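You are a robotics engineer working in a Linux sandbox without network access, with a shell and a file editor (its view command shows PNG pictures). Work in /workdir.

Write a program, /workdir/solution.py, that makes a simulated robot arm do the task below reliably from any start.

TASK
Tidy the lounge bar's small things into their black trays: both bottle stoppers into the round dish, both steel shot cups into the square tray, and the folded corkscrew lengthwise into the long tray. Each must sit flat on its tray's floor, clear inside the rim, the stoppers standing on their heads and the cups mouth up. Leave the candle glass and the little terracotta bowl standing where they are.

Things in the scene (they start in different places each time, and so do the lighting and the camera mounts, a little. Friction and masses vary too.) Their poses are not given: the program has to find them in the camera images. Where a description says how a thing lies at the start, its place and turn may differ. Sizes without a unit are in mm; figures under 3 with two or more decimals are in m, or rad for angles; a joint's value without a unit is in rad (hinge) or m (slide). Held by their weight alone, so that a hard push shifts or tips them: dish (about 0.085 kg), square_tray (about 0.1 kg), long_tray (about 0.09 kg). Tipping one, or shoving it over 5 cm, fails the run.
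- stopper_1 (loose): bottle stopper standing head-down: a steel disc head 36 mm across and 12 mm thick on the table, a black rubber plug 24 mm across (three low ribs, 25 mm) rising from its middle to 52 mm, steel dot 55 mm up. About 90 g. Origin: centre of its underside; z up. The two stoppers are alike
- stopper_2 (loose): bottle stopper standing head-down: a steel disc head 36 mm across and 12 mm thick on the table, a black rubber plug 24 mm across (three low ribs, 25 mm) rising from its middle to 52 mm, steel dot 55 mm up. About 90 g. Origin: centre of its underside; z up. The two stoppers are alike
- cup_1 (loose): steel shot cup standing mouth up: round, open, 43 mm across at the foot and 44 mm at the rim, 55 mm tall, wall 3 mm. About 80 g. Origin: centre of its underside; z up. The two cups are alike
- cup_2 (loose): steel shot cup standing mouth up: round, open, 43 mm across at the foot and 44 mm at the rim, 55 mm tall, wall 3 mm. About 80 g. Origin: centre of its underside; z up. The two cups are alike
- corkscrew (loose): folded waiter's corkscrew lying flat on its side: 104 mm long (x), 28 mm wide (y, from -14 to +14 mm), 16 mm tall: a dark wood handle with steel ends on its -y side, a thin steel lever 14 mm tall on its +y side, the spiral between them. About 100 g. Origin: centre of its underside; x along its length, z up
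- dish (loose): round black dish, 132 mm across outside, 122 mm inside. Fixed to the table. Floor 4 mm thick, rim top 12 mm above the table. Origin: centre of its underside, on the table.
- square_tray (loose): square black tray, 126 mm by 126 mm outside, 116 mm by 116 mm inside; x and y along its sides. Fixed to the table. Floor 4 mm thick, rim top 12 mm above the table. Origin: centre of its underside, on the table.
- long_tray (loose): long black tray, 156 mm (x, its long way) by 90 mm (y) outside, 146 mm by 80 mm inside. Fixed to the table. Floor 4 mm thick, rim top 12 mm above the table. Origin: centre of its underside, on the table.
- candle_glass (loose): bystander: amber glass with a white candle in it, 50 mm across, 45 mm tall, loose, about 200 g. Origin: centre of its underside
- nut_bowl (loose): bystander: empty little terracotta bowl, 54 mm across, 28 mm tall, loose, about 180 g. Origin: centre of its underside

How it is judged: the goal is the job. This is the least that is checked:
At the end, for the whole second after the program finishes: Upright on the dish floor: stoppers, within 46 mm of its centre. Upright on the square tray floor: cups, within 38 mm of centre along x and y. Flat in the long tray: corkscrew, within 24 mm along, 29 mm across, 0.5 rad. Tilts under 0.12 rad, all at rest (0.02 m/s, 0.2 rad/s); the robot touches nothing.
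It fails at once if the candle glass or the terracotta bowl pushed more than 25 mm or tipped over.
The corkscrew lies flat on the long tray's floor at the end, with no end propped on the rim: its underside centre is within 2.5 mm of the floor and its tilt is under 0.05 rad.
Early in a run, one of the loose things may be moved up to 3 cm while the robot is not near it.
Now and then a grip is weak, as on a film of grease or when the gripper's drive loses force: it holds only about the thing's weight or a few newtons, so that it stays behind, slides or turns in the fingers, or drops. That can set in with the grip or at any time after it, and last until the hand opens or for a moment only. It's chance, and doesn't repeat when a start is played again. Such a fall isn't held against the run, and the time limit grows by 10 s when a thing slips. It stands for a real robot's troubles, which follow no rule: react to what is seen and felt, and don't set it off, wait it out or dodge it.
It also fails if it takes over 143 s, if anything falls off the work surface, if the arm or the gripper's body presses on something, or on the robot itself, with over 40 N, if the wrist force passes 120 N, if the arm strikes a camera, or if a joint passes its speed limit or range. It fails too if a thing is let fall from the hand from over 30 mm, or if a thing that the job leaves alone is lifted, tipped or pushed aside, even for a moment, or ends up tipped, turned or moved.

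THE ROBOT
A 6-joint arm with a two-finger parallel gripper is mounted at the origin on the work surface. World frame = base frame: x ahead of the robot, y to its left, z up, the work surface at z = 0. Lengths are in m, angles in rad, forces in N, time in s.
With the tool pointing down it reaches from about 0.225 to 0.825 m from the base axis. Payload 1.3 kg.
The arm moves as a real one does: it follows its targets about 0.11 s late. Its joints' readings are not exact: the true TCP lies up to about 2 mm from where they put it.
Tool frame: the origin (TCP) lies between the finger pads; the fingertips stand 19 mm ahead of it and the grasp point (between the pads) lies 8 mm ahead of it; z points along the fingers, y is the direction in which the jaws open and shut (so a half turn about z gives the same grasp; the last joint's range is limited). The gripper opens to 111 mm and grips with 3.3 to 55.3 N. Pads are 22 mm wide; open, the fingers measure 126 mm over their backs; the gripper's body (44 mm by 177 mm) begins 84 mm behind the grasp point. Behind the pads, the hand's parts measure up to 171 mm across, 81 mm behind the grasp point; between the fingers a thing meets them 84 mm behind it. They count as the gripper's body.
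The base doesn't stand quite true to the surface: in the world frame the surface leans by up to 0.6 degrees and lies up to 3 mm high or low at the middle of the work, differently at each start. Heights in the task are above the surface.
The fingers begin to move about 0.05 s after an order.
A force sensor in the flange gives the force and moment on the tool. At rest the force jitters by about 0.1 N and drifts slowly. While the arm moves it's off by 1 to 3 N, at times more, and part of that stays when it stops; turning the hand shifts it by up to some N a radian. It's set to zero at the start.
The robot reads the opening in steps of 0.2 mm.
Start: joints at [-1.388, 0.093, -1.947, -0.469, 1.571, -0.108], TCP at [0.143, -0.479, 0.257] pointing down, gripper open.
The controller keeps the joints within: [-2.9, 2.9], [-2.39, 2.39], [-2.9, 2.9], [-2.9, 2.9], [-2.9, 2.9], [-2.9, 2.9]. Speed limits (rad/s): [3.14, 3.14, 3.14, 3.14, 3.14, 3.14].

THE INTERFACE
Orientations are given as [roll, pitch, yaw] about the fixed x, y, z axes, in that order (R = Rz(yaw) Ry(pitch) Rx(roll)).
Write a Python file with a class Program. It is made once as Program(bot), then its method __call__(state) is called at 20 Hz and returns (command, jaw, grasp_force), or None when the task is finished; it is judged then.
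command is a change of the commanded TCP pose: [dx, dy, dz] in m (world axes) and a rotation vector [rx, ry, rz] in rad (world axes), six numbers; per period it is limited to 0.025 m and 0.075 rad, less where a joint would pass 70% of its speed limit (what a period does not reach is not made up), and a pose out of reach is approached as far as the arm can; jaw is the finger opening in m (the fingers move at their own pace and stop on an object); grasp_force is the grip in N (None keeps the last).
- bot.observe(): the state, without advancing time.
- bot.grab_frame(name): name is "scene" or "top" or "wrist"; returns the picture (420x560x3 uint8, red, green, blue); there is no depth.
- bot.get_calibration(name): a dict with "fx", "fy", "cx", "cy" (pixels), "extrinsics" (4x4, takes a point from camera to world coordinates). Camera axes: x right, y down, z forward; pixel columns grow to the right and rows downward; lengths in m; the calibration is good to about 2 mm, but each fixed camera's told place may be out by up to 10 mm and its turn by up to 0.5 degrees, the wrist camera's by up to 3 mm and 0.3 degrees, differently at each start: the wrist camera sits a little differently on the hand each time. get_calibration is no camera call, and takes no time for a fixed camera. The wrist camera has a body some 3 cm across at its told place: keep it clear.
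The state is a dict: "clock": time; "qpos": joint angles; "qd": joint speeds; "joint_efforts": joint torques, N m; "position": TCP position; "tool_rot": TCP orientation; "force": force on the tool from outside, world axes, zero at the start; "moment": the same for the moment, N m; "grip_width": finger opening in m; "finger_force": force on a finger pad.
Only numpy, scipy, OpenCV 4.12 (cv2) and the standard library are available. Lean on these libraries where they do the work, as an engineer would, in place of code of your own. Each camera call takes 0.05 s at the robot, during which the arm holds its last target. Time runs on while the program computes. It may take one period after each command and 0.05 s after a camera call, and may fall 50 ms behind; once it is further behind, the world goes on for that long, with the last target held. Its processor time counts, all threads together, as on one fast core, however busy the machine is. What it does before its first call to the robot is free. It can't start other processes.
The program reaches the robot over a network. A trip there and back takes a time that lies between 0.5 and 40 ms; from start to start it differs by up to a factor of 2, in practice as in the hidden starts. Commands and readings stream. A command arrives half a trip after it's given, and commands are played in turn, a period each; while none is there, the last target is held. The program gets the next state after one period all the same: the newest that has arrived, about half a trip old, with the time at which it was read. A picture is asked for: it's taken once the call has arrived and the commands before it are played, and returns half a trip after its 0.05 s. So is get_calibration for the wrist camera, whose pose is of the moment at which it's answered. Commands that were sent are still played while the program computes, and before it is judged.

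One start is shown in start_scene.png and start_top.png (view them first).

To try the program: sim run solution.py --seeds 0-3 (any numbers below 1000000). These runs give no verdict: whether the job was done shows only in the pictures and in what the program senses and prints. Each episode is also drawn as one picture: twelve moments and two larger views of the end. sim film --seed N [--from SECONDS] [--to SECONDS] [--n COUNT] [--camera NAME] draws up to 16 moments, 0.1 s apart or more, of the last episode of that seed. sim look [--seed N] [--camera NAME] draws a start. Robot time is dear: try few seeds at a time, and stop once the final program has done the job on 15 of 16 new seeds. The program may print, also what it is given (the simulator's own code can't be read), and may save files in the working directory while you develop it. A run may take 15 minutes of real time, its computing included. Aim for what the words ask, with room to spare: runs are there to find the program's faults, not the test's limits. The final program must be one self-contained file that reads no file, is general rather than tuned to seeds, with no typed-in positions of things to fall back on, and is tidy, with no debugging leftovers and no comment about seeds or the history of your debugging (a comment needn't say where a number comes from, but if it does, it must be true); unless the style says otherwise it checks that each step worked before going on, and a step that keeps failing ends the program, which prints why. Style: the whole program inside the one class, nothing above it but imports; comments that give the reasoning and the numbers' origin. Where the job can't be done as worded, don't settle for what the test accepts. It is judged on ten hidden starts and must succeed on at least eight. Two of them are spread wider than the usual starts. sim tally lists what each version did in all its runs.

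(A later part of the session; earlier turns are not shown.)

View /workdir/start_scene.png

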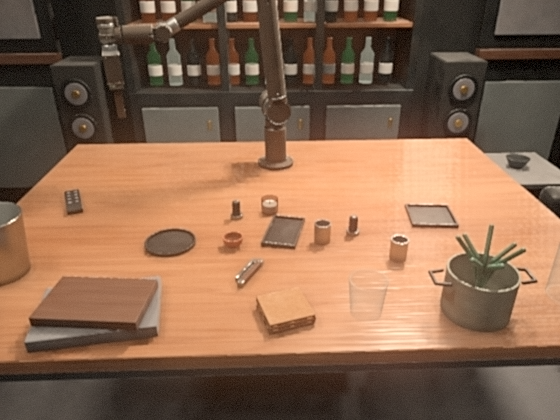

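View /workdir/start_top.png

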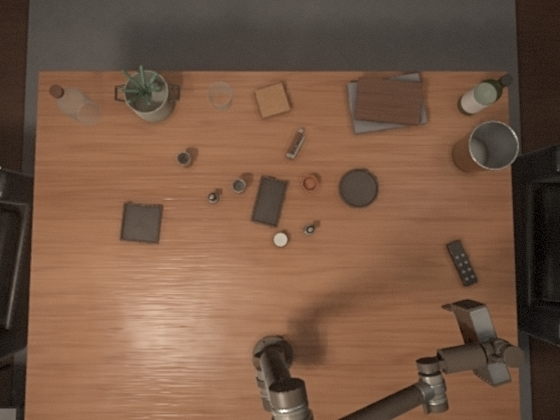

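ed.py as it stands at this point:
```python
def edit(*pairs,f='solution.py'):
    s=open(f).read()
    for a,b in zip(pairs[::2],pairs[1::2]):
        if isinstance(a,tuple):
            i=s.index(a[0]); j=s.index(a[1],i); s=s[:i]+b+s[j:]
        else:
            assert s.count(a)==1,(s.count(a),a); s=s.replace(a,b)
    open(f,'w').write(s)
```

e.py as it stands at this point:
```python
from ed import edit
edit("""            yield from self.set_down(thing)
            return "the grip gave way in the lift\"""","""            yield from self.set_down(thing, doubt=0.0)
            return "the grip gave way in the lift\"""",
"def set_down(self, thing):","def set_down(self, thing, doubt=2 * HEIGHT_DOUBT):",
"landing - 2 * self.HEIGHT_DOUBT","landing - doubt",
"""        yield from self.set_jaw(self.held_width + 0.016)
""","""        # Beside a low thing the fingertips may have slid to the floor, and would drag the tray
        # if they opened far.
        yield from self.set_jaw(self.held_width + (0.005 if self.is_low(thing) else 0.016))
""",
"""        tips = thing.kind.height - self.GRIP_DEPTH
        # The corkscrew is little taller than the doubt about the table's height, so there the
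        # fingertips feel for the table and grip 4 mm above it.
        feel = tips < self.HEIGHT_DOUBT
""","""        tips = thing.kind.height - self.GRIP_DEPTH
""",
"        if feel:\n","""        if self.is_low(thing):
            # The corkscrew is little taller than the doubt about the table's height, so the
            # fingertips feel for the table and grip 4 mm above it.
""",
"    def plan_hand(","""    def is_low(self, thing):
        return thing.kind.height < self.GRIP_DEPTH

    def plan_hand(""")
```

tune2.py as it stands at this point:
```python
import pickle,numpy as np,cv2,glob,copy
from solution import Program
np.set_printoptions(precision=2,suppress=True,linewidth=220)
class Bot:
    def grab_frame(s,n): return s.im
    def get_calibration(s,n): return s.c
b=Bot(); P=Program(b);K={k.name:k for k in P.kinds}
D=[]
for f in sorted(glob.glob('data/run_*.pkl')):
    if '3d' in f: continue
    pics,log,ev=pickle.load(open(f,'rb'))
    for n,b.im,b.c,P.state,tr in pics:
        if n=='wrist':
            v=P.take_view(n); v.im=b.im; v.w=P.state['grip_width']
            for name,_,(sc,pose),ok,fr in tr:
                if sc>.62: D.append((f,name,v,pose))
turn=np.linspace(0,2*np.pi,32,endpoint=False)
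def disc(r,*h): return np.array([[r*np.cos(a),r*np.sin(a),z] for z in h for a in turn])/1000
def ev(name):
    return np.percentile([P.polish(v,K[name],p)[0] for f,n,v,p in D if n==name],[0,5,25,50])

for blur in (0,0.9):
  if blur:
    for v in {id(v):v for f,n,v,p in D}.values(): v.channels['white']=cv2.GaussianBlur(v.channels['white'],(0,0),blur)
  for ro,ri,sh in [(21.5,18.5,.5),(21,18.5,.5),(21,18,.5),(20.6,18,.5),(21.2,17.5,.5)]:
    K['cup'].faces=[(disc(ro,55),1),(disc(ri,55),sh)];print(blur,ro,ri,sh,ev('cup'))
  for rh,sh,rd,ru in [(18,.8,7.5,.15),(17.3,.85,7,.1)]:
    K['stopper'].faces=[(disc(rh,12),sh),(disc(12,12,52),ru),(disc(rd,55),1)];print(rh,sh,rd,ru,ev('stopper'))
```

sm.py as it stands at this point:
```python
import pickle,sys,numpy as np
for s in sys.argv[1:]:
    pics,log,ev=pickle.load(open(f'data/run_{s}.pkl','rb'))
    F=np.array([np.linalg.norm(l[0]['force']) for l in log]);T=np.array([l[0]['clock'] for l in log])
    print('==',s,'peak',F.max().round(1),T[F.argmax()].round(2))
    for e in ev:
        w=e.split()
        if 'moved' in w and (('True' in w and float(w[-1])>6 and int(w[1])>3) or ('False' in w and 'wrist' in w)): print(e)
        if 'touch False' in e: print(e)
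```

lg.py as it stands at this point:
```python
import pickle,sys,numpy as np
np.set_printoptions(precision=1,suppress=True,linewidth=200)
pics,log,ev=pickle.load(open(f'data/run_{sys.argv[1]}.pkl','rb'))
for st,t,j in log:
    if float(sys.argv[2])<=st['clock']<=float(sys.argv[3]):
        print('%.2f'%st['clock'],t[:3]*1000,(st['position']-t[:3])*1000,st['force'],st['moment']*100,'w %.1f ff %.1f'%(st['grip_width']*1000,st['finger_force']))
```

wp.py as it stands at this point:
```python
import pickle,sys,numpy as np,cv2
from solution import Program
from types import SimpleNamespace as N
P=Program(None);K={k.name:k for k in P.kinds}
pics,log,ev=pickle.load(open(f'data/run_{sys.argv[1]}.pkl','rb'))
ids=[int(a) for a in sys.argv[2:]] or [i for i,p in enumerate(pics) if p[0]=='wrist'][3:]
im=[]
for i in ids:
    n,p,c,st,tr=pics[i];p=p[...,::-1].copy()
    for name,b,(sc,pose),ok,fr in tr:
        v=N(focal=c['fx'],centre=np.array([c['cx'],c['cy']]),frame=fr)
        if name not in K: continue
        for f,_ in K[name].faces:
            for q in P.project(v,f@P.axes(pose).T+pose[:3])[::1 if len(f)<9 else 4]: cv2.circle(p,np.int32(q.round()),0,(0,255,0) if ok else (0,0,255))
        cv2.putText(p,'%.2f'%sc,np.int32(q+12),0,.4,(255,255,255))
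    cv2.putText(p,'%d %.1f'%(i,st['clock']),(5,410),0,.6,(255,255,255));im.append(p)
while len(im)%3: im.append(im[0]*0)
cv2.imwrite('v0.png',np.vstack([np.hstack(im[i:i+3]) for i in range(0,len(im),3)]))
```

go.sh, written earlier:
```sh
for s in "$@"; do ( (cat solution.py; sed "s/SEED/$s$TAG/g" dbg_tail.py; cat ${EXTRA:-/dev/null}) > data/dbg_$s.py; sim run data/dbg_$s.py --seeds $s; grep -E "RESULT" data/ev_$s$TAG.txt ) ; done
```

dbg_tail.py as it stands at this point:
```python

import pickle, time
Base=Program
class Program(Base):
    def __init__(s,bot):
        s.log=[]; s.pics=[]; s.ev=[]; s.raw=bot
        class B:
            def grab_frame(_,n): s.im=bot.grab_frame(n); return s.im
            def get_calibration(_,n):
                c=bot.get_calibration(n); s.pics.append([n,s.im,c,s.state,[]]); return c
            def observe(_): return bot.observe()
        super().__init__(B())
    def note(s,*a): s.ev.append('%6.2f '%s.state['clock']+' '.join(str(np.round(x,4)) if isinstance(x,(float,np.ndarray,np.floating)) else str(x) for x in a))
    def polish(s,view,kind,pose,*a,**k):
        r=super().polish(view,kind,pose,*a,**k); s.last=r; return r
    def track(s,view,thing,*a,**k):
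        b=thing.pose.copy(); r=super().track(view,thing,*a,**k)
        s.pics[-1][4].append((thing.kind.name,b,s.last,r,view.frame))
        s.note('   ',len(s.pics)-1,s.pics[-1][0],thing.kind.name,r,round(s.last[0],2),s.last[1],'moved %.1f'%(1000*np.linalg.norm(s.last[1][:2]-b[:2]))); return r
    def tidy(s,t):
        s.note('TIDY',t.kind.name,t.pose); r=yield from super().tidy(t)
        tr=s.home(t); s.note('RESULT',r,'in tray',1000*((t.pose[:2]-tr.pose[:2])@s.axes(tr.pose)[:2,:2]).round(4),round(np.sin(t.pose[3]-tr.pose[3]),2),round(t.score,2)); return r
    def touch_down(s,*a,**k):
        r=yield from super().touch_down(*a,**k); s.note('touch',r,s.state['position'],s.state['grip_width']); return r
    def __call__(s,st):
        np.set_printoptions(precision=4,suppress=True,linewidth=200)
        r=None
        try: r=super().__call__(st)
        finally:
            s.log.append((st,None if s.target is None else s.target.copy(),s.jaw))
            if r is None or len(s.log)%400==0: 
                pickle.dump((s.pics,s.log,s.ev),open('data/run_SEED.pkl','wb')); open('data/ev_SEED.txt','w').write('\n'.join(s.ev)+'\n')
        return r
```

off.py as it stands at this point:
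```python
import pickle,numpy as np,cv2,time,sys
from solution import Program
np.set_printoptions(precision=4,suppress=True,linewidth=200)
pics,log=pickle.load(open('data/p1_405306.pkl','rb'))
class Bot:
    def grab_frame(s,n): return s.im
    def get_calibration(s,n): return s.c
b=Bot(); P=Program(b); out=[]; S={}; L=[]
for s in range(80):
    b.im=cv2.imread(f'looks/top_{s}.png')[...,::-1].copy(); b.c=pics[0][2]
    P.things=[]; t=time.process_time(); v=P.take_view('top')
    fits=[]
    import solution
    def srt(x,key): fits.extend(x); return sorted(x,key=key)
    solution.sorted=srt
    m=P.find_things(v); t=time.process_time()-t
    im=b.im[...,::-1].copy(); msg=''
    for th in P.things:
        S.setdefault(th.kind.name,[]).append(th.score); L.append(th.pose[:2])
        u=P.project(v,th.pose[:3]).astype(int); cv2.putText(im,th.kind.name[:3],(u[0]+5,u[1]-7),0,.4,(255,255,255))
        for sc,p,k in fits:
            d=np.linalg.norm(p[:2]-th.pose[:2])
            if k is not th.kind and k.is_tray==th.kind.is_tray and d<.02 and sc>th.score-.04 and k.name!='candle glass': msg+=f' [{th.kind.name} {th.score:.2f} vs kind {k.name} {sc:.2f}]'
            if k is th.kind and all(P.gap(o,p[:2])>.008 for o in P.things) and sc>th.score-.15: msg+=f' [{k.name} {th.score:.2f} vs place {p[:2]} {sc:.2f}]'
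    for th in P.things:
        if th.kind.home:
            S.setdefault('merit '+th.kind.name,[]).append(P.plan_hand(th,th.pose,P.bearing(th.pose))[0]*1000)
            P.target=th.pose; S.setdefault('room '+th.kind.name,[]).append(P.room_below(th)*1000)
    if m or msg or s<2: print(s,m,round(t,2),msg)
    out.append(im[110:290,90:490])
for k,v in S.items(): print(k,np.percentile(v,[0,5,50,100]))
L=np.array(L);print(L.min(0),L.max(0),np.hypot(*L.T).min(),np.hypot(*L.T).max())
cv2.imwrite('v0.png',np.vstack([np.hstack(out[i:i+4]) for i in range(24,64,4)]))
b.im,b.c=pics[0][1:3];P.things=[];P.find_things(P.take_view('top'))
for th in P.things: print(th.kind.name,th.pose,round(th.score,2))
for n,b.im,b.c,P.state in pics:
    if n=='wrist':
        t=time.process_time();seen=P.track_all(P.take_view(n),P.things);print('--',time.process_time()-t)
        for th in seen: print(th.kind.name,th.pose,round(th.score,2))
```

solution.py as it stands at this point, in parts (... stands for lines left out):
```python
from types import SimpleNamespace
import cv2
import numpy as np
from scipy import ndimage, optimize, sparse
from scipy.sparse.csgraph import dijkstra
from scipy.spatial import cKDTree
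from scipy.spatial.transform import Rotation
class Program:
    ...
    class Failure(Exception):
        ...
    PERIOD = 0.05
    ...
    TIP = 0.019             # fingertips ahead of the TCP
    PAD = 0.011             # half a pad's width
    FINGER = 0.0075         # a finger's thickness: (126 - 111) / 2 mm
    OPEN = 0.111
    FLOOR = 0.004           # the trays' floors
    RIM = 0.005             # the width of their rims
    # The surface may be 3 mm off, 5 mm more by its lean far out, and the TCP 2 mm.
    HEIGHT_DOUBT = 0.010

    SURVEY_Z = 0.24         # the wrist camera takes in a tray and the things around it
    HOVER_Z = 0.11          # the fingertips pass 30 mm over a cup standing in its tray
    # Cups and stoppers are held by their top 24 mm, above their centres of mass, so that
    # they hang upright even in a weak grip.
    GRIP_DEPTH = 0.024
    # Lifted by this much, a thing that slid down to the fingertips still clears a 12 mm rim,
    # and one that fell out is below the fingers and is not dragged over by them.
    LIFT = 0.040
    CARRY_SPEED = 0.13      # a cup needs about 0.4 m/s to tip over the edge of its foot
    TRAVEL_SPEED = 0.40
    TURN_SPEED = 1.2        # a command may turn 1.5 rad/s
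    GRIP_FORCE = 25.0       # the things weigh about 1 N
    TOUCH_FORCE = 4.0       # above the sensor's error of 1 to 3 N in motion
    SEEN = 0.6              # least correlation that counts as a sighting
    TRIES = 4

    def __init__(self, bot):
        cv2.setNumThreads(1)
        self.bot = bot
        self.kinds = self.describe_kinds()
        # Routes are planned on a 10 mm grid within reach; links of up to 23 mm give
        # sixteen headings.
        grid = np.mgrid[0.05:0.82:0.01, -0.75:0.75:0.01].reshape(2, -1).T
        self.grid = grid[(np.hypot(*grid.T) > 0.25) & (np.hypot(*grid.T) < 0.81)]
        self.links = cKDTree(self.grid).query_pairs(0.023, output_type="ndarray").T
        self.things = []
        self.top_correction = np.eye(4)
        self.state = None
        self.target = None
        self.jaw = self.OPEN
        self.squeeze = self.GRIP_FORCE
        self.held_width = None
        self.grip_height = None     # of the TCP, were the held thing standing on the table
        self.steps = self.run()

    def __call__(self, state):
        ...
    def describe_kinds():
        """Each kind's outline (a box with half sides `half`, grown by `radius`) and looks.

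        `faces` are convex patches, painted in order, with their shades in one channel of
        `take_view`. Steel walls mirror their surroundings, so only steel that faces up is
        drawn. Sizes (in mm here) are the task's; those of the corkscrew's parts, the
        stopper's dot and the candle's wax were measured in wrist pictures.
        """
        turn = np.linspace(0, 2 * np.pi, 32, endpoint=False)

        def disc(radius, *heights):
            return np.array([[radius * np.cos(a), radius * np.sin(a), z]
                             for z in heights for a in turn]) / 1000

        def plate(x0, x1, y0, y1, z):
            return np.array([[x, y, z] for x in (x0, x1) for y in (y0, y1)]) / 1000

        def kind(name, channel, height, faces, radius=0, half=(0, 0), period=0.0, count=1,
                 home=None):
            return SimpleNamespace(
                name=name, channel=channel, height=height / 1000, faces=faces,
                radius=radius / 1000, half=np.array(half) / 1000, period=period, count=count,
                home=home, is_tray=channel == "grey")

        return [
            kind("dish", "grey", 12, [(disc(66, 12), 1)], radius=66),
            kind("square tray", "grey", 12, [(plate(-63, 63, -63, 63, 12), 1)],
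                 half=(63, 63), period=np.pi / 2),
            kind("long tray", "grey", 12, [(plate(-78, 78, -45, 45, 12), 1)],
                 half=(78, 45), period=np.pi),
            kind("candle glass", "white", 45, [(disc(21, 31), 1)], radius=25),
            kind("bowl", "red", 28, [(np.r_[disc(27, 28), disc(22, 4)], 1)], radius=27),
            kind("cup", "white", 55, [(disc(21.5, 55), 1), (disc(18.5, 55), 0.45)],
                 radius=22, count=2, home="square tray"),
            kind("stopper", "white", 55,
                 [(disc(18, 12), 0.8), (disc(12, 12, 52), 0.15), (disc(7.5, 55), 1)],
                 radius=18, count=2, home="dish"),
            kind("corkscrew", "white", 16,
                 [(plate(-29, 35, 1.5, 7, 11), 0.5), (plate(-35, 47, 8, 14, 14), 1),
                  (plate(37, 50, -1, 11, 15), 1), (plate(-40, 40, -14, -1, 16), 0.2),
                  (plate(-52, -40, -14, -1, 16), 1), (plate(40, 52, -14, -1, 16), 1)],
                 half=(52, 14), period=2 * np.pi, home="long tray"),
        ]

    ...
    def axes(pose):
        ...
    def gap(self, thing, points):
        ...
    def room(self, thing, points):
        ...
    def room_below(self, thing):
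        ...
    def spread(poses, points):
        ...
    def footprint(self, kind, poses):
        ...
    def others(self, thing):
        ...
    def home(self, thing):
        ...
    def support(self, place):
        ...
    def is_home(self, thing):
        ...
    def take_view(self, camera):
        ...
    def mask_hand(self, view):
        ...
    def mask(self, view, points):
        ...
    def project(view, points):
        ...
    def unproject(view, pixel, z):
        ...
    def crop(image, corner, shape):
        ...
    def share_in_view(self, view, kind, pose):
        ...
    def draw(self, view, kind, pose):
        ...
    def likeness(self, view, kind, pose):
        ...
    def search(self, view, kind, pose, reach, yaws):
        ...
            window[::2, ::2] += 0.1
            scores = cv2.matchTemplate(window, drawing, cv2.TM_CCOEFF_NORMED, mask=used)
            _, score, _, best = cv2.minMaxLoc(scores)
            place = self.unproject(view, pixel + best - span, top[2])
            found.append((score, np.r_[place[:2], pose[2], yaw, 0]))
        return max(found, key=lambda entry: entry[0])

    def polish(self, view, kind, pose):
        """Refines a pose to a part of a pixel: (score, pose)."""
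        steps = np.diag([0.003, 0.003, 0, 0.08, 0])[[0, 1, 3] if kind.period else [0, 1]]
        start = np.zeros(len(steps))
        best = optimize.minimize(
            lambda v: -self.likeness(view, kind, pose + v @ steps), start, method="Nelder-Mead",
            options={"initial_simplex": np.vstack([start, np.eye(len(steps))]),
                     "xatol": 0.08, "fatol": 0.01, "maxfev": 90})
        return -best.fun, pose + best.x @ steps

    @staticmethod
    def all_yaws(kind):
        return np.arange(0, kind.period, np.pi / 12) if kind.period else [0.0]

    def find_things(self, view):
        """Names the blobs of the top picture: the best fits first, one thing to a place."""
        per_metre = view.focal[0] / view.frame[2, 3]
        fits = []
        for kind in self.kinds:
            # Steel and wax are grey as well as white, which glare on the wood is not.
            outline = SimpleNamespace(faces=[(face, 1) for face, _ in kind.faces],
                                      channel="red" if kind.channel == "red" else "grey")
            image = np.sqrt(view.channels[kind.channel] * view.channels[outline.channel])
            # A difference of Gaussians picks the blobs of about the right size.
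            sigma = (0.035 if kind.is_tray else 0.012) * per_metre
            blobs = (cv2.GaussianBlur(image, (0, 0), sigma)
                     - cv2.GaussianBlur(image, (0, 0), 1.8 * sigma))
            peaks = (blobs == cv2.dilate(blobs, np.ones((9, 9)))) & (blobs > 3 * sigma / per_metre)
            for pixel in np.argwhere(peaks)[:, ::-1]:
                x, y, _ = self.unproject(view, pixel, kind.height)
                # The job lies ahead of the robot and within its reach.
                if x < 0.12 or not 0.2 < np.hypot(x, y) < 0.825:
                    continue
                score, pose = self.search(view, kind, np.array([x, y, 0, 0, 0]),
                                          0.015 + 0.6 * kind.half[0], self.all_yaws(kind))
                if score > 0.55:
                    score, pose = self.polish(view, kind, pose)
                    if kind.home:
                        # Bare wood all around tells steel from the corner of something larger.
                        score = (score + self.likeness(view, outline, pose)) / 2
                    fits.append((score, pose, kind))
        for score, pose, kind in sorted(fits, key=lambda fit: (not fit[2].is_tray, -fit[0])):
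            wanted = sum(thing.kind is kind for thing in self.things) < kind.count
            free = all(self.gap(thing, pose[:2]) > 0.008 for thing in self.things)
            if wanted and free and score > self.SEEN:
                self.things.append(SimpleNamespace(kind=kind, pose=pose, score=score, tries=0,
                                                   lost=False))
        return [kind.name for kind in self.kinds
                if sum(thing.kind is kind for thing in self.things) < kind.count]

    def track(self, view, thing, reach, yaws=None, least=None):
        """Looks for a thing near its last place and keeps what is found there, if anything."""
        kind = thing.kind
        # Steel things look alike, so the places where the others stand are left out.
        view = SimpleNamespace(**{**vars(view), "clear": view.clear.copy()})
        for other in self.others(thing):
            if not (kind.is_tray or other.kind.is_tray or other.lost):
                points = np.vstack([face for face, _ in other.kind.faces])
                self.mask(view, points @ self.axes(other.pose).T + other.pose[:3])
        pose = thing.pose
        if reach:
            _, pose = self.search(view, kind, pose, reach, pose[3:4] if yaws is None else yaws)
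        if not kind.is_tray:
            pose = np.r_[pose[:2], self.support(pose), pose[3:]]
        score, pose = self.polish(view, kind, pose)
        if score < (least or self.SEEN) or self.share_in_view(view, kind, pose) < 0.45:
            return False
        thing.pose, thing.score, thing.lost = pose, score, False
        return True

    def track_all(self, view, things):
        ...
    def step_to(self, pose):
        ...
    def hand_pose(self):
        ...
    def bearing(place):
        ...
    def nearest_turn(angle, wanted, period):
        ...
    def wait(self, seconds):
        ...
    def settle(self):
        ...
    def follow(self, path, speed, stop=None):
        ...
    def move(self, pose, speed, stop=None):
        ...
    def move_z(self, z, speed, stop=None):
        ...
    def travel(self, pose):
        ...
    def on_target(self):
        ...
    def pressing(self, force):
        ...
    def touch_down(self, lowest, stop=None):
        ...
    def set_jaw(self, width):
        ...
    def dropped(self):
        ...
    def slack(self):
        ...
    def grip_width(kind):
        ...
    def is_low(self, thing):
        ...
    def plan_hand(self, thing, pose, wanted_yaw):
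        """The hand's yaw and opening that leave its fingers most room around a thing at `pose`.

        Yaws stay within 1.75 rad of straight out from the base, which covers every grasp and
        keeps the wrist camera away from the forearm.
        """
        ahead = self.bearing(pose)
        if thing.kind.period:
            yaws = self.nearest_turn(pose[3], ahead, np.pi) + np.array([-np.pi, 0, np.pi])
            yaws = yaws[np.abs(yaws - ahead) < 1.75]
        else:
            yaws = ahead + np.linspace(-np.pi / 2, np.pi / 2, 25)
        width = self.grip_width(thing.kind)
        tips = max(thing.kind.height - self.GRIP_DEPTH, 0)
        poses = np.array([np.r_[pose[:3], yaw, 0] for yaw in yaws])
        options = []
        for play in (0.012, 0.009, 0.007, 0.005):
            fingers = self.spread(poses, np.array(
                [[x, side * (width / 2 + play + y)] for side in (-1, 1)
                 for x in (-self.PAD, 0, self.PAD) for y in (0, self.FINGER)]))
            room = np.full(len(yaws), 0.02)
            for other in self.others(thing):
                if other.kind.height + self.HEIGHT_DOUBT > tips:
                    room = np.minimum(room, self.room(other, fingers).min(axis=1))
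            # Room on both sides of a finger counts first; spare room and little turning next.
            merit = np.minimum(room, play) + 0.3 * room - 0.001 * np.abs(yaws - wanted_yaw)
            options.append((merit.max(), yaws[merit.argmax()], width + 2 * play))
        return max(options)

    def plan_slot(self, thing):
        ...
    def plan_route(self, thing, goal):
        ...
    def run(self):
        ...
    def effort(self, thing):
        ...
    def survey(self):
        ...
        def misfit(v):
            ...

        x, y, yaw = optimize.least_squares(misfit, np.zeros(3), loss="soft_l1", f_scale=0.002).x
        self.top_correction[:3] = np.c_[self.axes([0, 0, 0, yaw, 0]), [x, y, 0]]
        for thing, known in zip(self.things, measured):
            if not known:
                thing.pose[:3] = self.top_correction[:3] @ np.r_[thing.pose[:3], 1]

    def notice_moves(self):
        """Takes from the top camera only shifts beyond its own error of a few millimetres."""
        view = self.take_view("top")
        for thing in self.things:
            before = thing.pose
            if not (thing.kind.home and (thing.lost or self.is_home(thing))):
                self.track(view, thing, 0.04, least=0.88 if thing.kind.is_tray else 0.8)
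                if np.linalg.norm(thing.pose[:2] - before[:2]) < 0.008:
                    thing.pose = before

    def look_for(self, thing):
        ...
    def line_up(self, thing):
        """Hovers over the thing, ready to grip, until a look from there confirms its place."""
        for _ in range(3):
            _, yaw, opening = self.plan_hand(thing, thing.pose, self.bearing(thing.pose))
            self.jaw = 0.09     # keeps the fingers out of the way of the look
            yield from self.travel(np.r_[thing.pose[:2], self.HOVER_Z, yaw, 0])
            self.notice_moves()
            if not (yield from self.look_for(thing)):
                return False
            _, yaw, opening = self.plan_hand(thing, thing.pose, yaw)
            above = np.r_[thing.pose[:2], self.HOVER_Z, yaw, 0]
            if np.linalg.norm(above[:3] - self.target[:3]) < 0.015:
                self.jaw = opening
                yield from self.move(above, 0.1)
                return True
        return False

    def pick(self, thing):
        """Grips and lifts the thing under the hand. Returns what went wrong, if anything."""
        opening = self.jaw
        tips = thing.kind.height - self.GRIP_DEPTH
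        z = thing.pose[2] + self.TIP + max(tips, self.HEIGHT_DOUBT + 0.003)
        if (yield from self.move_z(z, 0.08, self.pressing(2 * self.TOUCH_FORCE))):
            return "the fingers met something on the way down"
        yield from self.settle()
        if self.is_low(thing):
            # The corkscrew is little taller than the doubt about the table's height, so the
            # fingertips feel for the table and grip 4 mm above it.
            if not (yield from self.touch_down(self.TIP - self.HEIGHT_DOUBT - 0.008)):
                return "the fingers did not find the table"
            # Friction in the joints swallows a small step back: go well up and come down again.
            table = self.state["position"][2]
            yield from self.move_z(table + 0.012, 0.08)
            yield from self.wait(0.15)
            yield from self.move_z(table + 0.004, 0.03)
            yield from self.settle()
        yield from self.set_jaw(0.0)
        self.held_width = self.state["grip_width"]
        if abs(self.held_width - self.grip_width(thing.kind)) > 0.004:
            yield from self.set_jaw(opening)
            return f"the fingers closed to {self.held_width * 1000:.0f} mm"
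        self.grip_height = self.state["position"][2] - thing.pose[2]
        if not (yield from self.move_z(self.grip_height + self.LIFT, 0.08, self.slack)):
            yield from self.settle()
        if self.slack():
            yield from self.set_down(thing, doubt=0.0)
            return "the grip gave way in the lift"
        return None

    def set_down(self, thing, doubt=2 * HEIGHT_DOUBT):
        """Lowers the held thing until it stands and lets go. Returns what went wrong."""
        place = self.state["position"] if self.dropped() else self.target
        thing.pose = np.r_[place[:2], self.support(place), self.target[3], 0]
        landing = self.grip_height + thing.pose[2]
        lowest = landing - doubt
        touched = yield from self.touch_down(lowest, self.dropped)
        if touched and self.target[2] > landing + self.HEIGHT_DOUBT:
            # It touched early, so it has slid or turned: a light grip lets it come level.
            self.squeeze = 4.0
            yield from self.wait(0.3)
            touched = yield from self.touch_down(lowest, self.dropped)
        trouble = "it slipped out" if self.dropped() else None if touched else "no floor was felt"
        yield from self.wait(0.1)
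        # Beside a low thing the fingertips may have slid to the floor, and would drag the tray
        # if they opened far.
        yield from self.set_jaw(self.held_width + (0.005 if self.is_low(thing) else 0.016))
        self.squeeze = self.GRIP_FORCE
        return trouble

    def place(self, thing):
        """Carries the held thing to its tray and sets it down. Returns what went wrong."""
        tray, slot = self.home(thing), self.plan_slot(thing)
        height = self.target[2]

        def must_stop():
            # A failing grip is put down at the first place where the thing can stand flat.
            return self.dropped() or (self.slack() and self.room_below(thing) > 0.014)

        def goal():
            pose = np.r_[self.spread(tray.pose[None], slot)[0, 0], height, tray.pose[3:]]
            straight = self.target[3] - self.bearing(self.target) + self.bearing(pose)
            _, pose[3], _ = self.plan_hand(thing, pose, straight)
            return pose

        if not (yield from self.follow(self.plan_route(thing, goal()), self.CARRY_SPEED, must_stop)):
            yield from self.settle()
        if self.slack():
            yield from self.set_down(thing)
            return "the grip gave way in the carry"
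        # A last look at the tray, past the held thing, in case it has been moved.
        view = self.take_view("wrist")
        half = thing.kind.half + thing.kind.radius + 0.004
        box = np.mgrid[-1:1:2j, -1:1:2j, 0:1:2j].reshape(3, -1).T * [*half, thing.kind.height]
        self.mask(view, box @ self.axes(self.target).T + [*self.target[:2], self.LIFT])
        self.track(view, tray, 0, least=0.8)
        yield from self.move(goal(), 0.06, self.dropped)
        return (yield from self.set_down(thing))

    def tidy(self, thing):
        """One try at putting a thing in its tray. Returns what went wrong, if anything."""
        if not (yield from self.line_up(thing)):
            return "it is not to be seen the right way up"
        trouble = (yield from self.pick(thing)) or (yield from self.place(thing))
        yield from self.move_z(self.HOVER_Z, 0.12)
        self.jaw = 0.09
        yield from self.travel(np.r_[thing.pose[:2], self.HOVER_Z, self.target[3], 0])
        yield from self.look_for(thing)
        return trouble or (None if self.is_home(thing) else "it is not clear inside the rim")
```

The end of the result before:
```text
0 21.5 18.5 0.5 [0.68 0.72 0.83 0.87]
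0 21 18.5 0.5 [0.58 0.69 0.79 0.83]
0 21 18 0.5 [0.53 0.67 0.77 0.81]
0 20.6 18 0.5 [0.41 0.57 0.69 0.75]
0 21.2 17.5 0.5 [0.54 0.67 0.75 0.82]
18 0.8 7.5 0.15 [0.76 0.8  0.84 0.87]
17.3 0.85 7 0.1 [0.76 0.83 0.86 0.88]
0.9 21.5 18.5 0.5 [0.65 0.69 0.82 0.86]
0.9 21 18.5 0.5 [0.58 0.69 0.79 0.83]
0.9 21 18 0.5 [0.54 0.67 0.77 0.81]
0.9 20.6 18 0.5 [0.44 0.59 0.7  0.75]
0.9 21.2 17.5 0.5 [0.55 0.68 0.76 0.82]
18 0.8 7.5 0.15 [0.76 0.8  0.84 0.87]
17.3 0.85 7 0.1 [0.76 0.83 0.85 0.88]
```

```bash
cd /workdir; cat > e.py <<'E'
from ed import edit
edit(('    def polish(','    def find_things'),'''    def polish(self, view, kind, pose):
        """Refines a pose to a part of a pixel: (score, pose).

        The model may also slide along the line of sight, as far as the table's height is in
        doubt. That matches its size in the picture, and is not kept in the pose.
        """
        steps = np.diag([0.003, 0.003, 0, 0.08, 0])[[0, 1, 3] if kind.period else [0, 1]]
        sight = np.r_[pose[:3] + [0, 0, kind.height] - view.frame[:3, 3], 0, 0]
        sight *= self.HEIGHT_DOUBT / np.linalg.norm(sight)

        def misfit(v):
            return -self.likeness(view, kind, pose + v[1:] @ steps + np.tanh(v[0] / 2) * sight)

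        start = np.zeros(len(steps) + 1)
        best = optimize.minimize(misfit, start, method="Nelder-Mead", options={
            "initial_simplex": np.vstack([start, np.eye(len(start))]),
            "xatol": 0.12, "fatol": 0.01, "maxfev": 110})
        return -best.fun, pose + best.x[1:] @ steps

    @staticmethod
    def all_yaws(kind, step):
        return np.arange(0, kind.period, step) if kind.period else [0.0]

''',
"""                score, pose = self.search(view, kind, np.array([x, y, 0, 0, 0]),
                                          0.015 + 0.6 * kind.half[0], self.all_yaws(kind))""",
"""                score, pose = self.search(view, kind, np.array([x, y, 0, 0, 0]),
                                          0.015 + 0.6 * kind.half[0], self.all_yaws(kind, 0.26))""",
"(disc(18.5, 55), 0.45)","(disc(18.5, 55), 0.5)",
"[(disc(18, 12), 0.8), (disc(12, 12, 52), 0.15), (disc(7.5, 55), 1)]","[(disc(17.5, 12), 0.85), (disc(12, 12, 52), 0.1), (disc(7.2, 55), 1)]",
"""Sizes (in mm here) are the task's; those of the corkscrew's parts, the
        stopper's dot and the candle's wax were measured in wrist pictures.""","""Sizes are in mm here. Outlines are the task's; the shades and the sizes of the
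        steel, wax and terracotta faces were matched to wrist pictures.""",
"    TOUCH_FORCE = 4.0       # above the sensor's error of 1 to 3 N in motion\n",
"    TOUCH_FORCE = 2.2       # sinking slowly, the reading was seen to wander by up to 1.2 N\n    BUMP_FORCE = 8.0        # well above the sensor's error of 1 to 3 N in faster motion\n",
"self.pressing(2 * self.TOUCH_FORCE)","self.pressing(self.BUMP_FORCE)",
"""                self.things.append(SimpleNamespace(kind=kind, pose=pose, score=score, tries=0,
                                                   lost=False))""","""                self.things.append(SimpleNamespace(
                    kind=kind, pose=pose, top_score=self.likeness(view, kind, pose), tries=0,
                    lost=False))""",
"thing.pose, thing.score, thing.lost = pose, score, False","thing.pose, thing.lost = pose, False",
"yaws=None, least=None)","yaws=None, least=SEEN)","(least or self.SEEN)","least",
('    def notice_moves','    def pick('),'''    def notice_moves(self, things):
        """Takes from the top camera any shift beyond its own error of a few millimetres.

        A thing that fits worse than at the start is taken to be hidden by the arm.
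        """
        view = self.take_view("top")
        for thing in things:
            before = thing.pose
            if not (thing.kind.home and (thing.lost or self.is_home(thing))):
                self.track(view, thing, 0.04, least=max(thing.top_score - 0.07, 0.75))
                if np.linalg.norm(thing.pose[:2] - before[:2]) < 0.009:
                    thing.pose = before

    def look_for(self, thing):
        """Measures the thing under the hand, and its neighbours. Returns whether it is there.

        If it is not plainly where it was expected, the hand backs off for a wider look.
        """
        view = self.take_view("wrist")
        yaws = self.all_yaws(thing.kind, 0.13)
        thing.lost = not self.track(view, thing, 0.045, least=0.78 if thing.kind.period else 0.68)
        if thing.lost:
            self.jaw = self.OPEN
            yield from self.travel(np.r_[self.target[:2], self.SURVEY_Z, self.target[3:]])
            view = self.take_view("wrist")
            if not self.track(view, thing, 0.045, yaws, least=0.75):
                self.track(view, thing, 0.13, yaws)
        self.track_all(view, self.others(thing))
        if thing.kind.period and not thing.lost and self.is_upside_down(view, thing):
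            thing.lost = True
        return not thing.lost

    def is_upside_down(self, view, thing):
        """A corkscrew that has fallen on its other side looks like its mirror image."""
        mirrored = SimpleNamespace(**vars(thing.kind))
        mirrored.faces = [(face * [1, -1, 1], shade) for face, shade in thing.kind.faces]
        _, pose = self.search(view, mirrored, thing.pose, 0.03, thing.pose[3] + np.r_[0, np.pi])
        return self.polish(view, mirrored, pose)[0] > self.polish(view, thing.kind, thing.pose)[0]

    def line_up(self, thing):
        """Hovers over the thing, ready to grip, until a look from there confirms its place."""
        self.notice_moves(self.things)
        for _ in range(3):
            _, yaw, _ = self.plan_hand(thing, thing.pose, self.bearing(thing.pose))
            self.jaw = self.LOOK_OPENING
            yield from self.travel(np.r_[thing.pose[:2], self.HOVER_Z, yaw, 0])
            if not (yield from self.look_for(thing)):
                return False
            _, yaw, opening = self.plan_hand(thing, thing.pose, yaw)
            above = np.r_[thing.pose[:2], self.HOVER_Z, yaw, 0]
            if np.linalg.norm(above[:2] - self.target[:2]) < 0.015:
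                self.jaw = opening
                yield from self.move(above, 0.2)
                return True
        return False

''',
"        self.jaw = 0.09\n","        self.jaw = self.LOOK_OPENING\n",
"    # Cups and stoppers are held by","    LOOK_OPENING = 0.09     # the fingers do not hide a thing under the hand\n    # Cups and stoppers are held by",
"""        thing.pose = np.r_[place[:2], self.support(place), self.target[3], 0]""","""        thing.pose = np.r_[place[:2], self.support(place), self.target[3] + self.grip_yaw, 0]""",
"""        self.grip_height = self.state["position"][2] - thing.pose[2]
""","""        self.grip_height = self.state["position"][2] - thing.pose[2]
        self.grip_yaw = thing.pose[3] - self.target[3]
""",
"were the held thing standing on the table\n","were the held thing standing on the table\n        self.grip_yaw = None        # of the held thing in the hand\n",
"        tray, slot = self.home(thing), self.plan_slot(thing)\n","        self.notice_moves(self.others(thing))\n        tray, slot = self.home(thing), self.plan_slot(thing)\n",
"""        if not (yield from self.follow(self.plan_route(thing, goal()), self.CARRY_SPEED, must_stop)):""","""        route = self.plan_route(thing, goal())
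        if not (yield from self.follow(route, self.CARRY_SPEED, must_stop)):""",
"""        options = []
        for play""","""        # Tall things stand beyond the arm's reach: keep the 177 mm wide body from jutting out.
        body = self.spread(poses, np.array([[0, -0.089], [0, 0.089]]))
        jut = np.maximum(np.linalg.norm(body, axis=-1).max(axis=1) - 0.78, 0)
        options = []
        for play""",
"""            merit = np.minimum(room, play) + 0.3 * room - 0.001 * np.abs(yaws - wanted_yaw)
""","""            merit = (np.minimum(room, play) + 0.3 * room - 0.1 * jut
                     - 0.001 * np.abs(yaws - wanted_yaw))
""",
"""            return "it is not to be seen the right way up"
""","""            return "it is not to be seen the right way up"
        if self.is_home(thing):
            return None
""")
edit("round(t.score,2)","t.lost",f='dbg_tail.py')
s=open('off.py').read().replace('th.score','th.top_score');open('off.py','w').write(s)
s=open('tune2.py').read();open('tune2.py','w').write(s[:s.index('for blur')]+"for k in K: print(k,ev(k))")
E
python3 e.py; export OMP_NUM_THREADS=1; python3 tune2.py & python3 off.py | head -40 > o1 & bash go.sh 104 105 > o2 & bash go.sh 106 107 > o3; wait; cat o1 o2 o3; python3 sm.py 104 105 106 107
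```

```text
dish [0.85 0.9  0.93 0.95]
square tray [0.79 0.84 0.86 0.91]
long tray [0.78 0.8  0.85 0.88]
candle glass [0.79 0.82 0.88 0.9 ]
bowl [0.67 0.79 0.86 0.89]
cup [0.7  0.76 0.84 0.87]
stopper [0.78 0.83 0.87 0.9 ]
corkscrew [0.82 0.85 0.91 0.93]
0 [] 2.34 
1 [] 2.35 
9 [] 2.26  [cup 0.82 vs place [ 0.7    -0.2901] 0.67] [cup 0.77 vs place [ 0.7    -0.2901] 0.67] [cup 0.77 vs place [ 0.2971 -0.5871] 0.62]
17 [] 2.16  [cup 0.82 vs place [ 0.7068 -0.2807] 0.71]
34 [] 2.35  [cup 0.74 vs place [ 0.7002 -0.2994] 0.64]
35 [] 1.84  [cup 0.81 vs place [ 0.7164 -0.2898] 0.68] [cup 0.81 vs kind stopper 0.79] [cup 0.79 vs place [ 0.7164 -0.2898] 0.68]
37 [] 2.15  [cup 0.70 vs place [ 0.7307 -0.2716] 0.66] [cup 0.70 vs place [ 0.3344 -0.5859] 0.60] [cup 0.70 vs place [ 0.2605 -0.6205] 0.60] [cup 0.66 vs place [ 0.7307 -0.2716] 0.66] [cup 0.66 vs place [ 0.3344 -0.5859] 0.60] [cup 0.66 vs place [ 0.2605 -0.6205] 0.60]
47 [] 2.1  [cup 0.76 vs place [ 0.7143 -0.271 ] 0.61]
68 [] 2.6  [cup 0.75 vs place [ 0.7327 -0.3035] 0.66]
70 [] 2.36  [candle glass 0.99 vs kind cup 0.95]
71 [] 2.17  [cup 0.76 vs place [ 0.7262 -0.2619] 0.66] [cup 0.76 vs place [ 0.2555 -0.5886] 0.62]
72 [] 1.97  [cup 0.77 vs place [ 0.7236 -0.3094] 0.64] [cup 0.77 vs place [ 0.3177 -0.5981] 0.62] [cup 0.65 vs place [ 0.7236 -0.3094] 0.64] [cup 0.65 vs place [ 0.3177 -0.5981] 0.62] [cup 0.65 vs place [ 0.2403 -0.6282] 0.60]
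74 [] 2.36  [cup 0.73 vs place [ 0.7196 -0.281 ] 0.67] [cup 0.73 vs place [ 0.3218 -0.5762] 0.59]
78 [] 2.18  [cup 0.78 vs place [ 0.7186 -0.2869] 0.65]
long tray [0.9514 0.9646 0.9746 0.9845]
dish [0.9493 0.9582 0.9779 0.9862]
square tray [0.9426 0.9614 0.9749 0.9852]
candle glass [0.9803 0.9844 0.9895 0.993 ]
stopper [0.6672 0.7891 0.8699 0.9577]
cup [0.6453 0.7665 0.8844 0.9484]
corkscrew [0.8526 0.8987 0.9401 0.9704]
bowl [0.8507 0.9017 0.9246 0.9527]
merit stopper [17.3455 17.78   18.     18.    ]
room stopper [ 24.2128  28.2245  48.6774 201.7163]
merit cup [17.2463 17.7379 18.     18.    ]
room cup [ 23.8841  31.1468  49.05   151.1481]
merit corkscrew [11.2397 15.7354 17.0187 17.9996]
room corkscrew [ 15.7642  27.7049  41.0494 105.0892]
[ 0.3213 -0.4877] [0.6957 0.4985] 0.3573924683413344 0.721610362962498
dish [ 0.389  -0.3588  0.      0.      0.    ] 0.98
long tray [0.3899 0.4438 0.     2.8695 0.    ] 0.98
square tray [ 0.5461 -0.0594  0.      0.1977  0.    ] 0.98
candle glass [0.3811 0.0553 0.     0.     0.    ] 0.99
stopper [ 0.4232 -0.1802  0.      0.      0.    ] 0.9
bowl [ 0.4271 -0.0634  0.      0.      0.    ] 0.92
stopper [0.4626 0.0719 0.     0.     0.    ] 0.91
cup [0.5315 0.106  0.     0.     0.    ] 0.88
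corkscrew [ 0.5489 -0.2355  0.      0.5786  0.    ] 0.95
cup [0.6403 0.2589 0.     0.     0.    ] 0.84
-- 0.07967731300001901
seed 104: ran (83.32 s, 4.18 s of it while the program computed)
  peaks (forces smoothed over 0.04 s; joint_speed as a share of its limit): {'wrist_N': 9.75, 'joint_speed': 0.39}
  printed:
    All five things were seen in their trays.
seed 104 drawn, picture: /workdir/pics/film_15_104.png
1 run
 23.53 RESULT None in tray [-23.3  19.5] -0.51 False
 37.87 RESULT None in tray [26.   6.6] 0.47 False
 52.92 RESULT None in tray [ 20.9 -24.9] -1.0 False
 64.66 RESULT None in tray [-24.2  -7.1] -0.01 False
 81.73 RESULT None in tray [-0.4 -0.2] -0.0 False
seed 105: ran (77.58 s, 3.92 s of it while the program computed)
  peaks (forces smoothed over 0.04 s; joint_speed as a share of its limit): {'wrist_N': 12.4, 'joint_speed': 0.4}
  printed:
    All five things were seen in their trays.
seed 105 drawn, picture: /workdir/pics/film_17_105.png
1 run
 20.69 RESULT None in tray [22.7 18.4] -0.31 False
 35.57 RESULT None in tray [-22.8   4.4] 0.86 False
 47.53 RESULT None in tray [25.4 -8.9] -0.5 False
 61.04 RESULT None in tray [-18.5 -23.3] 0.74 False
 75.95 RESULT None in tray [ 0.  -2.8] -0.01 False
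seed 106: ran (85.32 s, 4.93 s of it while the program computed)
  peaks (forces smoothed over 0.04 s; joint_speed as a share of its limit): {'wrist_N': 12.84, 'joint_speed': 0.46}
  printed:
    corkscrew, try 1: the grip gave way in the lift
    All five things were seen in their trays.
seed 106 drawn, picture: /workdir/pics/film_14_106.png
1 run
 24.04 RESULT None in tray [ 22.9 -14.9] -0.93 False
 35.04 RESULT None in tray [-21.8 -22. ] -0.93 False
 46.71 RESULT None in tray [-22.5  12. ] -0.04 False
 60.45 RESULT None in tray [20.7 19.8] -0.89 False
 70.16 RESULT the grip gave way in the lift in tray [-59.8 189.4] 0.96 False
 83.72 RESULT None in tray [ 1.6 -0.2] 0.0 False
seed 107: ran (89.8 s, 4.07 s of it while the program computed)
  peaks (forces smoothed over 0.04 s; joint_speed as a share of its limit): {'wrist_N': 10.79, 'joint_speed': 0.29}
  printed:
    cup, try 1: the grip gave way in the carry
    All five things were seen in their trays.
seed 107 drawn, picture: /workdir/pics/film_16_107.png
1 run
 23.46 RESULT None in tray [-13.6 -23.4] -0.84 False
 35.36 RESULT None in tray [11.6 16.5] -1.0 False
 50.21 RESULT None in tray [-17.8  21.8] 0.62 False
 59.06 RESULT the grip gave way in the carry in tray [ 174.2 -564.1] -0.29 False
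 73.54 RESULT None in tray [ 22.5 -22.5] -0.17 False
 88.19 RESULT None in tray [-2.8  1.8] -0.01 False
== 104 peak 13.4 69.92
 55.08     20 wrist bowl False 0.74 [ 0.4972 -0.052   0.      0.      0.    ] moved 1.1
== 105 peak 15.6 65.34
== 106 peak 15.9 73.99
  8.93     4 top cup True 0.92 [0.4393 0.0799 0.     0.     0.    ] moved 25.2
 68.11 touch False [0.518  0.2565 0.0251] 0.0281
== 107 peak 11.9 77.86
 19.23     7 wrist dish True 0.95 [ 0.3703 -0.3399  0.      0.      0.    ] moved 6.2
 35.36     13 wrist stopper True 0.82 [ 0.3819 -0.3232  0.004  -1.5639  0.    ] moved 7.3
 57.21 touch False [ 0.7031 -0.1543  0.0932] 0.0004
 59.06     22 wrist cup True 0.94 [ 0.6968 -0.1426  0.      0.008   0.    ] moved 12.6
 88.19     32 wrist bowl False 0.73 [ 0.5713 -0.1202  0.      0.      0.    ] moved 2.4
```

```bash
cd /workdir; python3 - <<'E'
s=open('off.py').read()
a,b=s.split("for k,v in S.items()")
a=a.replace('th.top_score','th.score').replace("    im=b.im[","    for th in P.things: th.score=[f[0] for f in fits if f[1] is th.pose][0]\n    im=b.im[")
open('off.py','w').write(a+"for k,v in S.items(): print(k,np.percentile(v,[0,5,50,100]))\ncv2.imwrite('v1.png',np.vstack([np.hstack(out[i:i+4]) for i in range(40,80,4)]))")
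E
OMP_NUM_THREADS=1 python3 off.py; grep -E "dish|stopper" data/ev_107.txt | grep -v top; python3 lg.py 107 56.2 57.4;  python3 lg.py 107 32.9 34.3; python3 wp.py 107 7 8 10 12 13 22
```

View /workdir/v0.png

```text
0 [] 2.27 
1 [] 2.14 
37 [] 2.23  [cup 0.80 vs place [ 0.7307 -0.2716] 0.66] [cup 0.78 vs place [ 0.7307 -0.2716] 0.66]
70 [] 2.34  [candle glass 0.99 vs kind cup 0.95]
72 [] 1.9  [cup 0.77 vs place [ 0.7236 -0.3094] 0.64]
long tray [0.9508 0.9658 0.9752 0.9846]
dish [0.9544 0.9651 0.9792 0.9878]
square tray [0.9461 0.9648 0.9753 0.9852]
candle glass [0.9818 0.9847 0.9897 0.993 ]
stopper [0.7807 0.8389 0.9038 0.9425]
cup [0.769  0.8389 0.9072 0.9462]
corkscrew [0.8431 0.8657 0.9114 0.949 ]
bowl [0.8507 0.9018 0.925  0.953 ]
merit stopper [17.3455 17.78   18.     18.    ]
room stopper [ 24.2128  28.2245  48.6774 201.7163]
merit cup [17.2463 17.7379 18.     18.    ]
room cup [ 23.8841  31.1468  49.05   151.1481]
merit corkscrew [11.2397 15.7354 17.0187 17.9996]
room corkscrew [ 15.7642  27.7049  41.0494 105.0892]
  4.89     1 wrist dish True 0.97 [ 0.3687 -0.3177  0.      0.      0.    ] moved 11.4
  6.54     2 wrist dish True 0.94 [ 0.3743 -0.3352  0.      0.      0.    ] moved 18.3
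 19.23     7 wrist dish True 0.95 [ 0.3703 -0.3399  0.      0.      0.    ] moved 6.2
 30.97     12 wrist dish True 0.96 [ 0.3703 -0.3385  0.      0.      0.    ] moved 1.3
 35.36     13 wrist dish True 0.96 [ 0.3704 -0.3397  0.      0.      0.    ] moved 1.2
56.36 [ 691.9 -180.1   89.9] [-1.5 -2.8 -0.8] [ 1.5  2.8 -1.3] [ -3.8   1.1 -10. ] w 43.6 ff 25.0
56.41 [ 693.  -177.5   89.9] [-2.6 -5.3 -0.8] [ 1.3  2.9 -1.2] [ -4.1   3.4 -11.9] w 43.6 ff 25.0
56.46 [ 694.5 -174.1   89.9] [-3.9 -8.8 -0.6] [ 1.3  2.4 -1.4] [ -4.2   1.2 -11.5] w 43.6 ff 25.0
56.51 [ 696.4 -169.9   89.9] [ -5.7 -13.3  -0.2] [ 1.   2.  -1.3] [-4.4  2.3 -9.6] w 43.6 ff 25.0
56.56 [ 698.6 -164.8   89.9] [ -6.9 -16.3   0.3] [ 1.6  1.6 -1.5] [-1.6  1.9 -9.1] w 43.6 ff 25.0
56.61 [ 701.3 -158.9   89.9] [ -8.  -19.    1.1] [ 0.9  1.7 -0.9] [-10.5   4.8 -12. ] w 43.6 ff 25.0
56.66 [ 704.  -153.    89.9] [ -8.5 -20.    2.1] [ 0.6  2.2 -1.5] [ -2.7   3.1 -11.6] w 42.6 ff 11.2
56.71 [ 704.  -153.    88.9] [ -6.  -14.9   4.6] [ 0.6  1.8 -1.4] [-8.1  5.7 -9.2] w 42.6 ff 6.9
56.76 [ 704.  -153.    87.9] [-2.9 -8.9  7.4] [ 0.4  2.2 -1.2] [-2.3  4.6 -9.7] w 42.6 ff 6.6
56.81 [ 704.  -153.    86.9] [ 0.4 -2.8  9.9] [1.5 2.4 0.5] [-3.   0.5 -8.9] w 42.6 ff 6.5
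56.86 [ 704.  -153.    97.3] [ 2.4  3.5 -1. ] [1.8 3.2 1.1] [-3.5  2.4 -8.6] w 30.7 ff 0.0
56.91 [ 704.  -153.    97.3] [ 3.5 10.6 -3.2] [2.1 5.9 0.6] [24.9 -2.4 -9.6] w 14.7 ff 0.0
56.96 [ 704.  -153.    97.3] [ 1.4  9.  -5.2] [ 0.7  3.2 -0.8] [ -1.6  10.2 -10.8] w 5.3 ff 0.0
57.01 [ 704.  -153.    97.3] [ 0.8  5.4 -4.4] [2.4 2.8 0.1] [ -5.6   1.2 -10.5] w 1.8 ff 0.0
57.06 [ 704.  -153.    97.3] [ 0.2  0.9 -3.5] [1.5 2.7 0.6] [ -6.2   3.9 -11.9] w 0.6 ff 0.0
57.11 [ 704.  -153.    97.3] [-1.1 -3.5 -3.7] [1.5 1.5 0.1] [-7.9  1.6 -9.3] w 0.4 ff 0.0
57.16 [ 704.  -153.    97.3] [-1.3 -3.  -4.2] [1.3 1.9 0.1] [-3.9  2.  -9.1] w 0.4 ff 0.0
57.21 [ 704.  -153.    97.3] [-1.  -1.3 -4.1] [ 1.4  2.8 -0.1] [ -3.8   5.1 -11.8] w 0.4 ff 0.0
57.26 [ 704.  -153.    97.3] [-0.4  0.4 -3.8] [1.4 2.4 0.6] [-2.1  3.2 -9.4] w 0.4 ff 0.0
57.31 [ 704.  -153.    97.3] [-0.2  2.  -4.1] [ 1.4  2.5 -0.1] [-3.4  1.8 -9.4] w 0.4 ff 0.0
57.36 [ 704.  -153.    97.3] [ 0.2  3.3 -3.7] [1.6 2.6 0. ] [-3.4  4.6 -8.7] w 0.4 ff 0.0
32.91 [ 383.3 -316.    58.8] [-0.2 -0.3  2.9] [-0.7 -0.4 -1. ] [ 0.5 -0.6  3.1] w 23.6 ff 12.8
32.96 [ 383.3 -316.    57.8] [-0.2 -0.3  2.9] [-0.4 -0.4 -0.8] [ 1.1 -0.5  4.3] w 23.6 ff 12.8
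33.01 [ 383.3 -316.    56.8] [-0.2 -0.3  2.9] [-0.4 -0.5 -0.9] [2.3 0.6 3.4] w 23.6 ff 12.8
33.06 [ 383.3 -316.    55.8] [-0.2 -0.3  2.8] [-0.6 -0.5 -0.7] [2.1 1.2 3.7] w 23.6 ff 12.8
33.11 [ 383.3 -316.    54.8] [-0.2 -0.3  2.8] [-0.8 -0.1 -0.8] [ 2.  -0.8  3.6] w 23.6 ff 12.8
33.16 [ 383.3 -316.    53.8] [-0.3 -0.9  3.2] [-0.9 -0.3  0.3] [-5.6  7.2  3.7] w 23.6 ff 12.8
33.21 [ 383.3 -316.    52.8] [-0.1 -1.4  3.7] [-1.  -1.   1.2] [-9.1  7.5  4.5] w 23.6 ff 12.8
33.26 [ 383.3 -316.    51.8] [ 0.1 -1.4  3.8] [-0.5 -0.5  1.5] [-8.4  6.2  3.4] w 23.6 ff 12.8
33.31 [ 383.3 -316.    50.8] [ 0.  -1.3  3.7] [-0.7 -1.2  1.6] [-9.2  2.5  4.3] w 23.6 ff 12.8
33.36 [ 383.3 -316.    49.8] [ 0.1 -1.2  3.6] [-1.  -0.9  1.6] [-10.2   1.2   4.1] w 23.6 ff 12.8
33.41 [ 383.3 -316.    53.5] [ 0.2 -0.9 -1. ] [-2.2  1.1  6.6] [29.3 38.7  2.6] w 23.4 ff 25.0
33.46 [ 383.3 -316.    53.5] [ 0.6 -1.3 -1.1] [-2.7  1.7  8.4] [35.9 49.1  1.8] w 23.4 ff 25.0
33.51 [ 383.3 -316.    53.5] [ 0.8 -1.4 -1. ] [-1.4  0.4  6.3] [12.3 20.4  3.1] w 23.4 ff 25.0
33.56 [ 383.3 -316.    53.5] [ 0.7 -1.4 -1. ] [-1.3  0.4  6.5] [11.  20.1  4.6] w 23.4 ff 25.0
33.61 [ 383.3 -316.    53.5] [ 0.7 -1.4 -1. ] [-0.9  0.2  6.8] [ 6.9 12.8  4.6] w 23.4 ff 25.0
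33.66 [ 383.3 -316.    53.5] [ 0.6 -0.7 -1.7] [ 0.3 -1.3  1.5] [-4.4 -5.2  2.8] w 25.2 ff 0.0
33.71 [ 383.3 -316.    53.5] [-1.   1.6 -4.2] [-0.6  0.1 -2. ] [6.6 5.3 2.1] w 30.9 ff 0.0
33.76 [ 383.3 -316.    53.5] [-0.2  0.8 -3. ] [-0.3 -0.7  0.8] [ 0.  -3.3  4.8] w 36.4 ff 0.0
33.81 [ 383.3 -316.    53.5] [-0.6  0.9 -3.2] [-0.3 -0.8  0.2] [0.9 0.1 3.7] w 38.4 ff 0.0
33.86 [ 383.3 -316.    53.5] [-1.5  1.3 -4.2] [-1.  -0.4 -1.2] [2.6 3.  5.4] w 39.0 ff 0.0
33.91 [ 383.3 -316.    53.5] [-0.9  0.3 -3. ] [-0.2 -0.9  0.9] [-3.8 -3.7  3.4] w 39.4 ff 0.0
33.96 [ 383.3 -316.    54.4] [-1.5  0.8 -4.4] [-1.  -0.2 -0.5] [3.8 3.3 2.6] w 39.4 ff 0.0
34.01 [ 383.3 -316.    56.1] [-1.2  0.9 -5.9] [-0.4 -0.7 -0.1] [ 0.9 -1.8  4.7] w 39.4 ff 0.0
34.06 [ 383.3 -316.    58.6] [-1.2  0.6 -7.6] [-0.4 -0.5  0.3] [ 0.3 -0.3  2.7] w 39.4 ff 0.0
34.11 [ 383.3 -316.    62.1] [ -1.5   0.9 -10.3] [-0.4 -0.2 -0.2] [3.2 2.4 2.8] w 39.4 ff 0.0
34.16 [ 383.3 -316.    66.4] [ -1.7   1.1 -13. ] [-0.3 -0.6 -0.3] [-0.5  0.   2.7] w 39.4 ff 0.0
34.21 [ 383.3 -316.    71.5] [ -2.    1.4 -15.7] [-0.2 -0.2  0.2] [-0.3 -0.5  3.9] w 39.4 ff 0.0
34.26 [ 383.3 -316.    77.5] [ -2.3   1.8 -18.6] [-0.3  0.3 -0.5] [2.3 0.3 3.1] w 39.4 ff 0.0
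```

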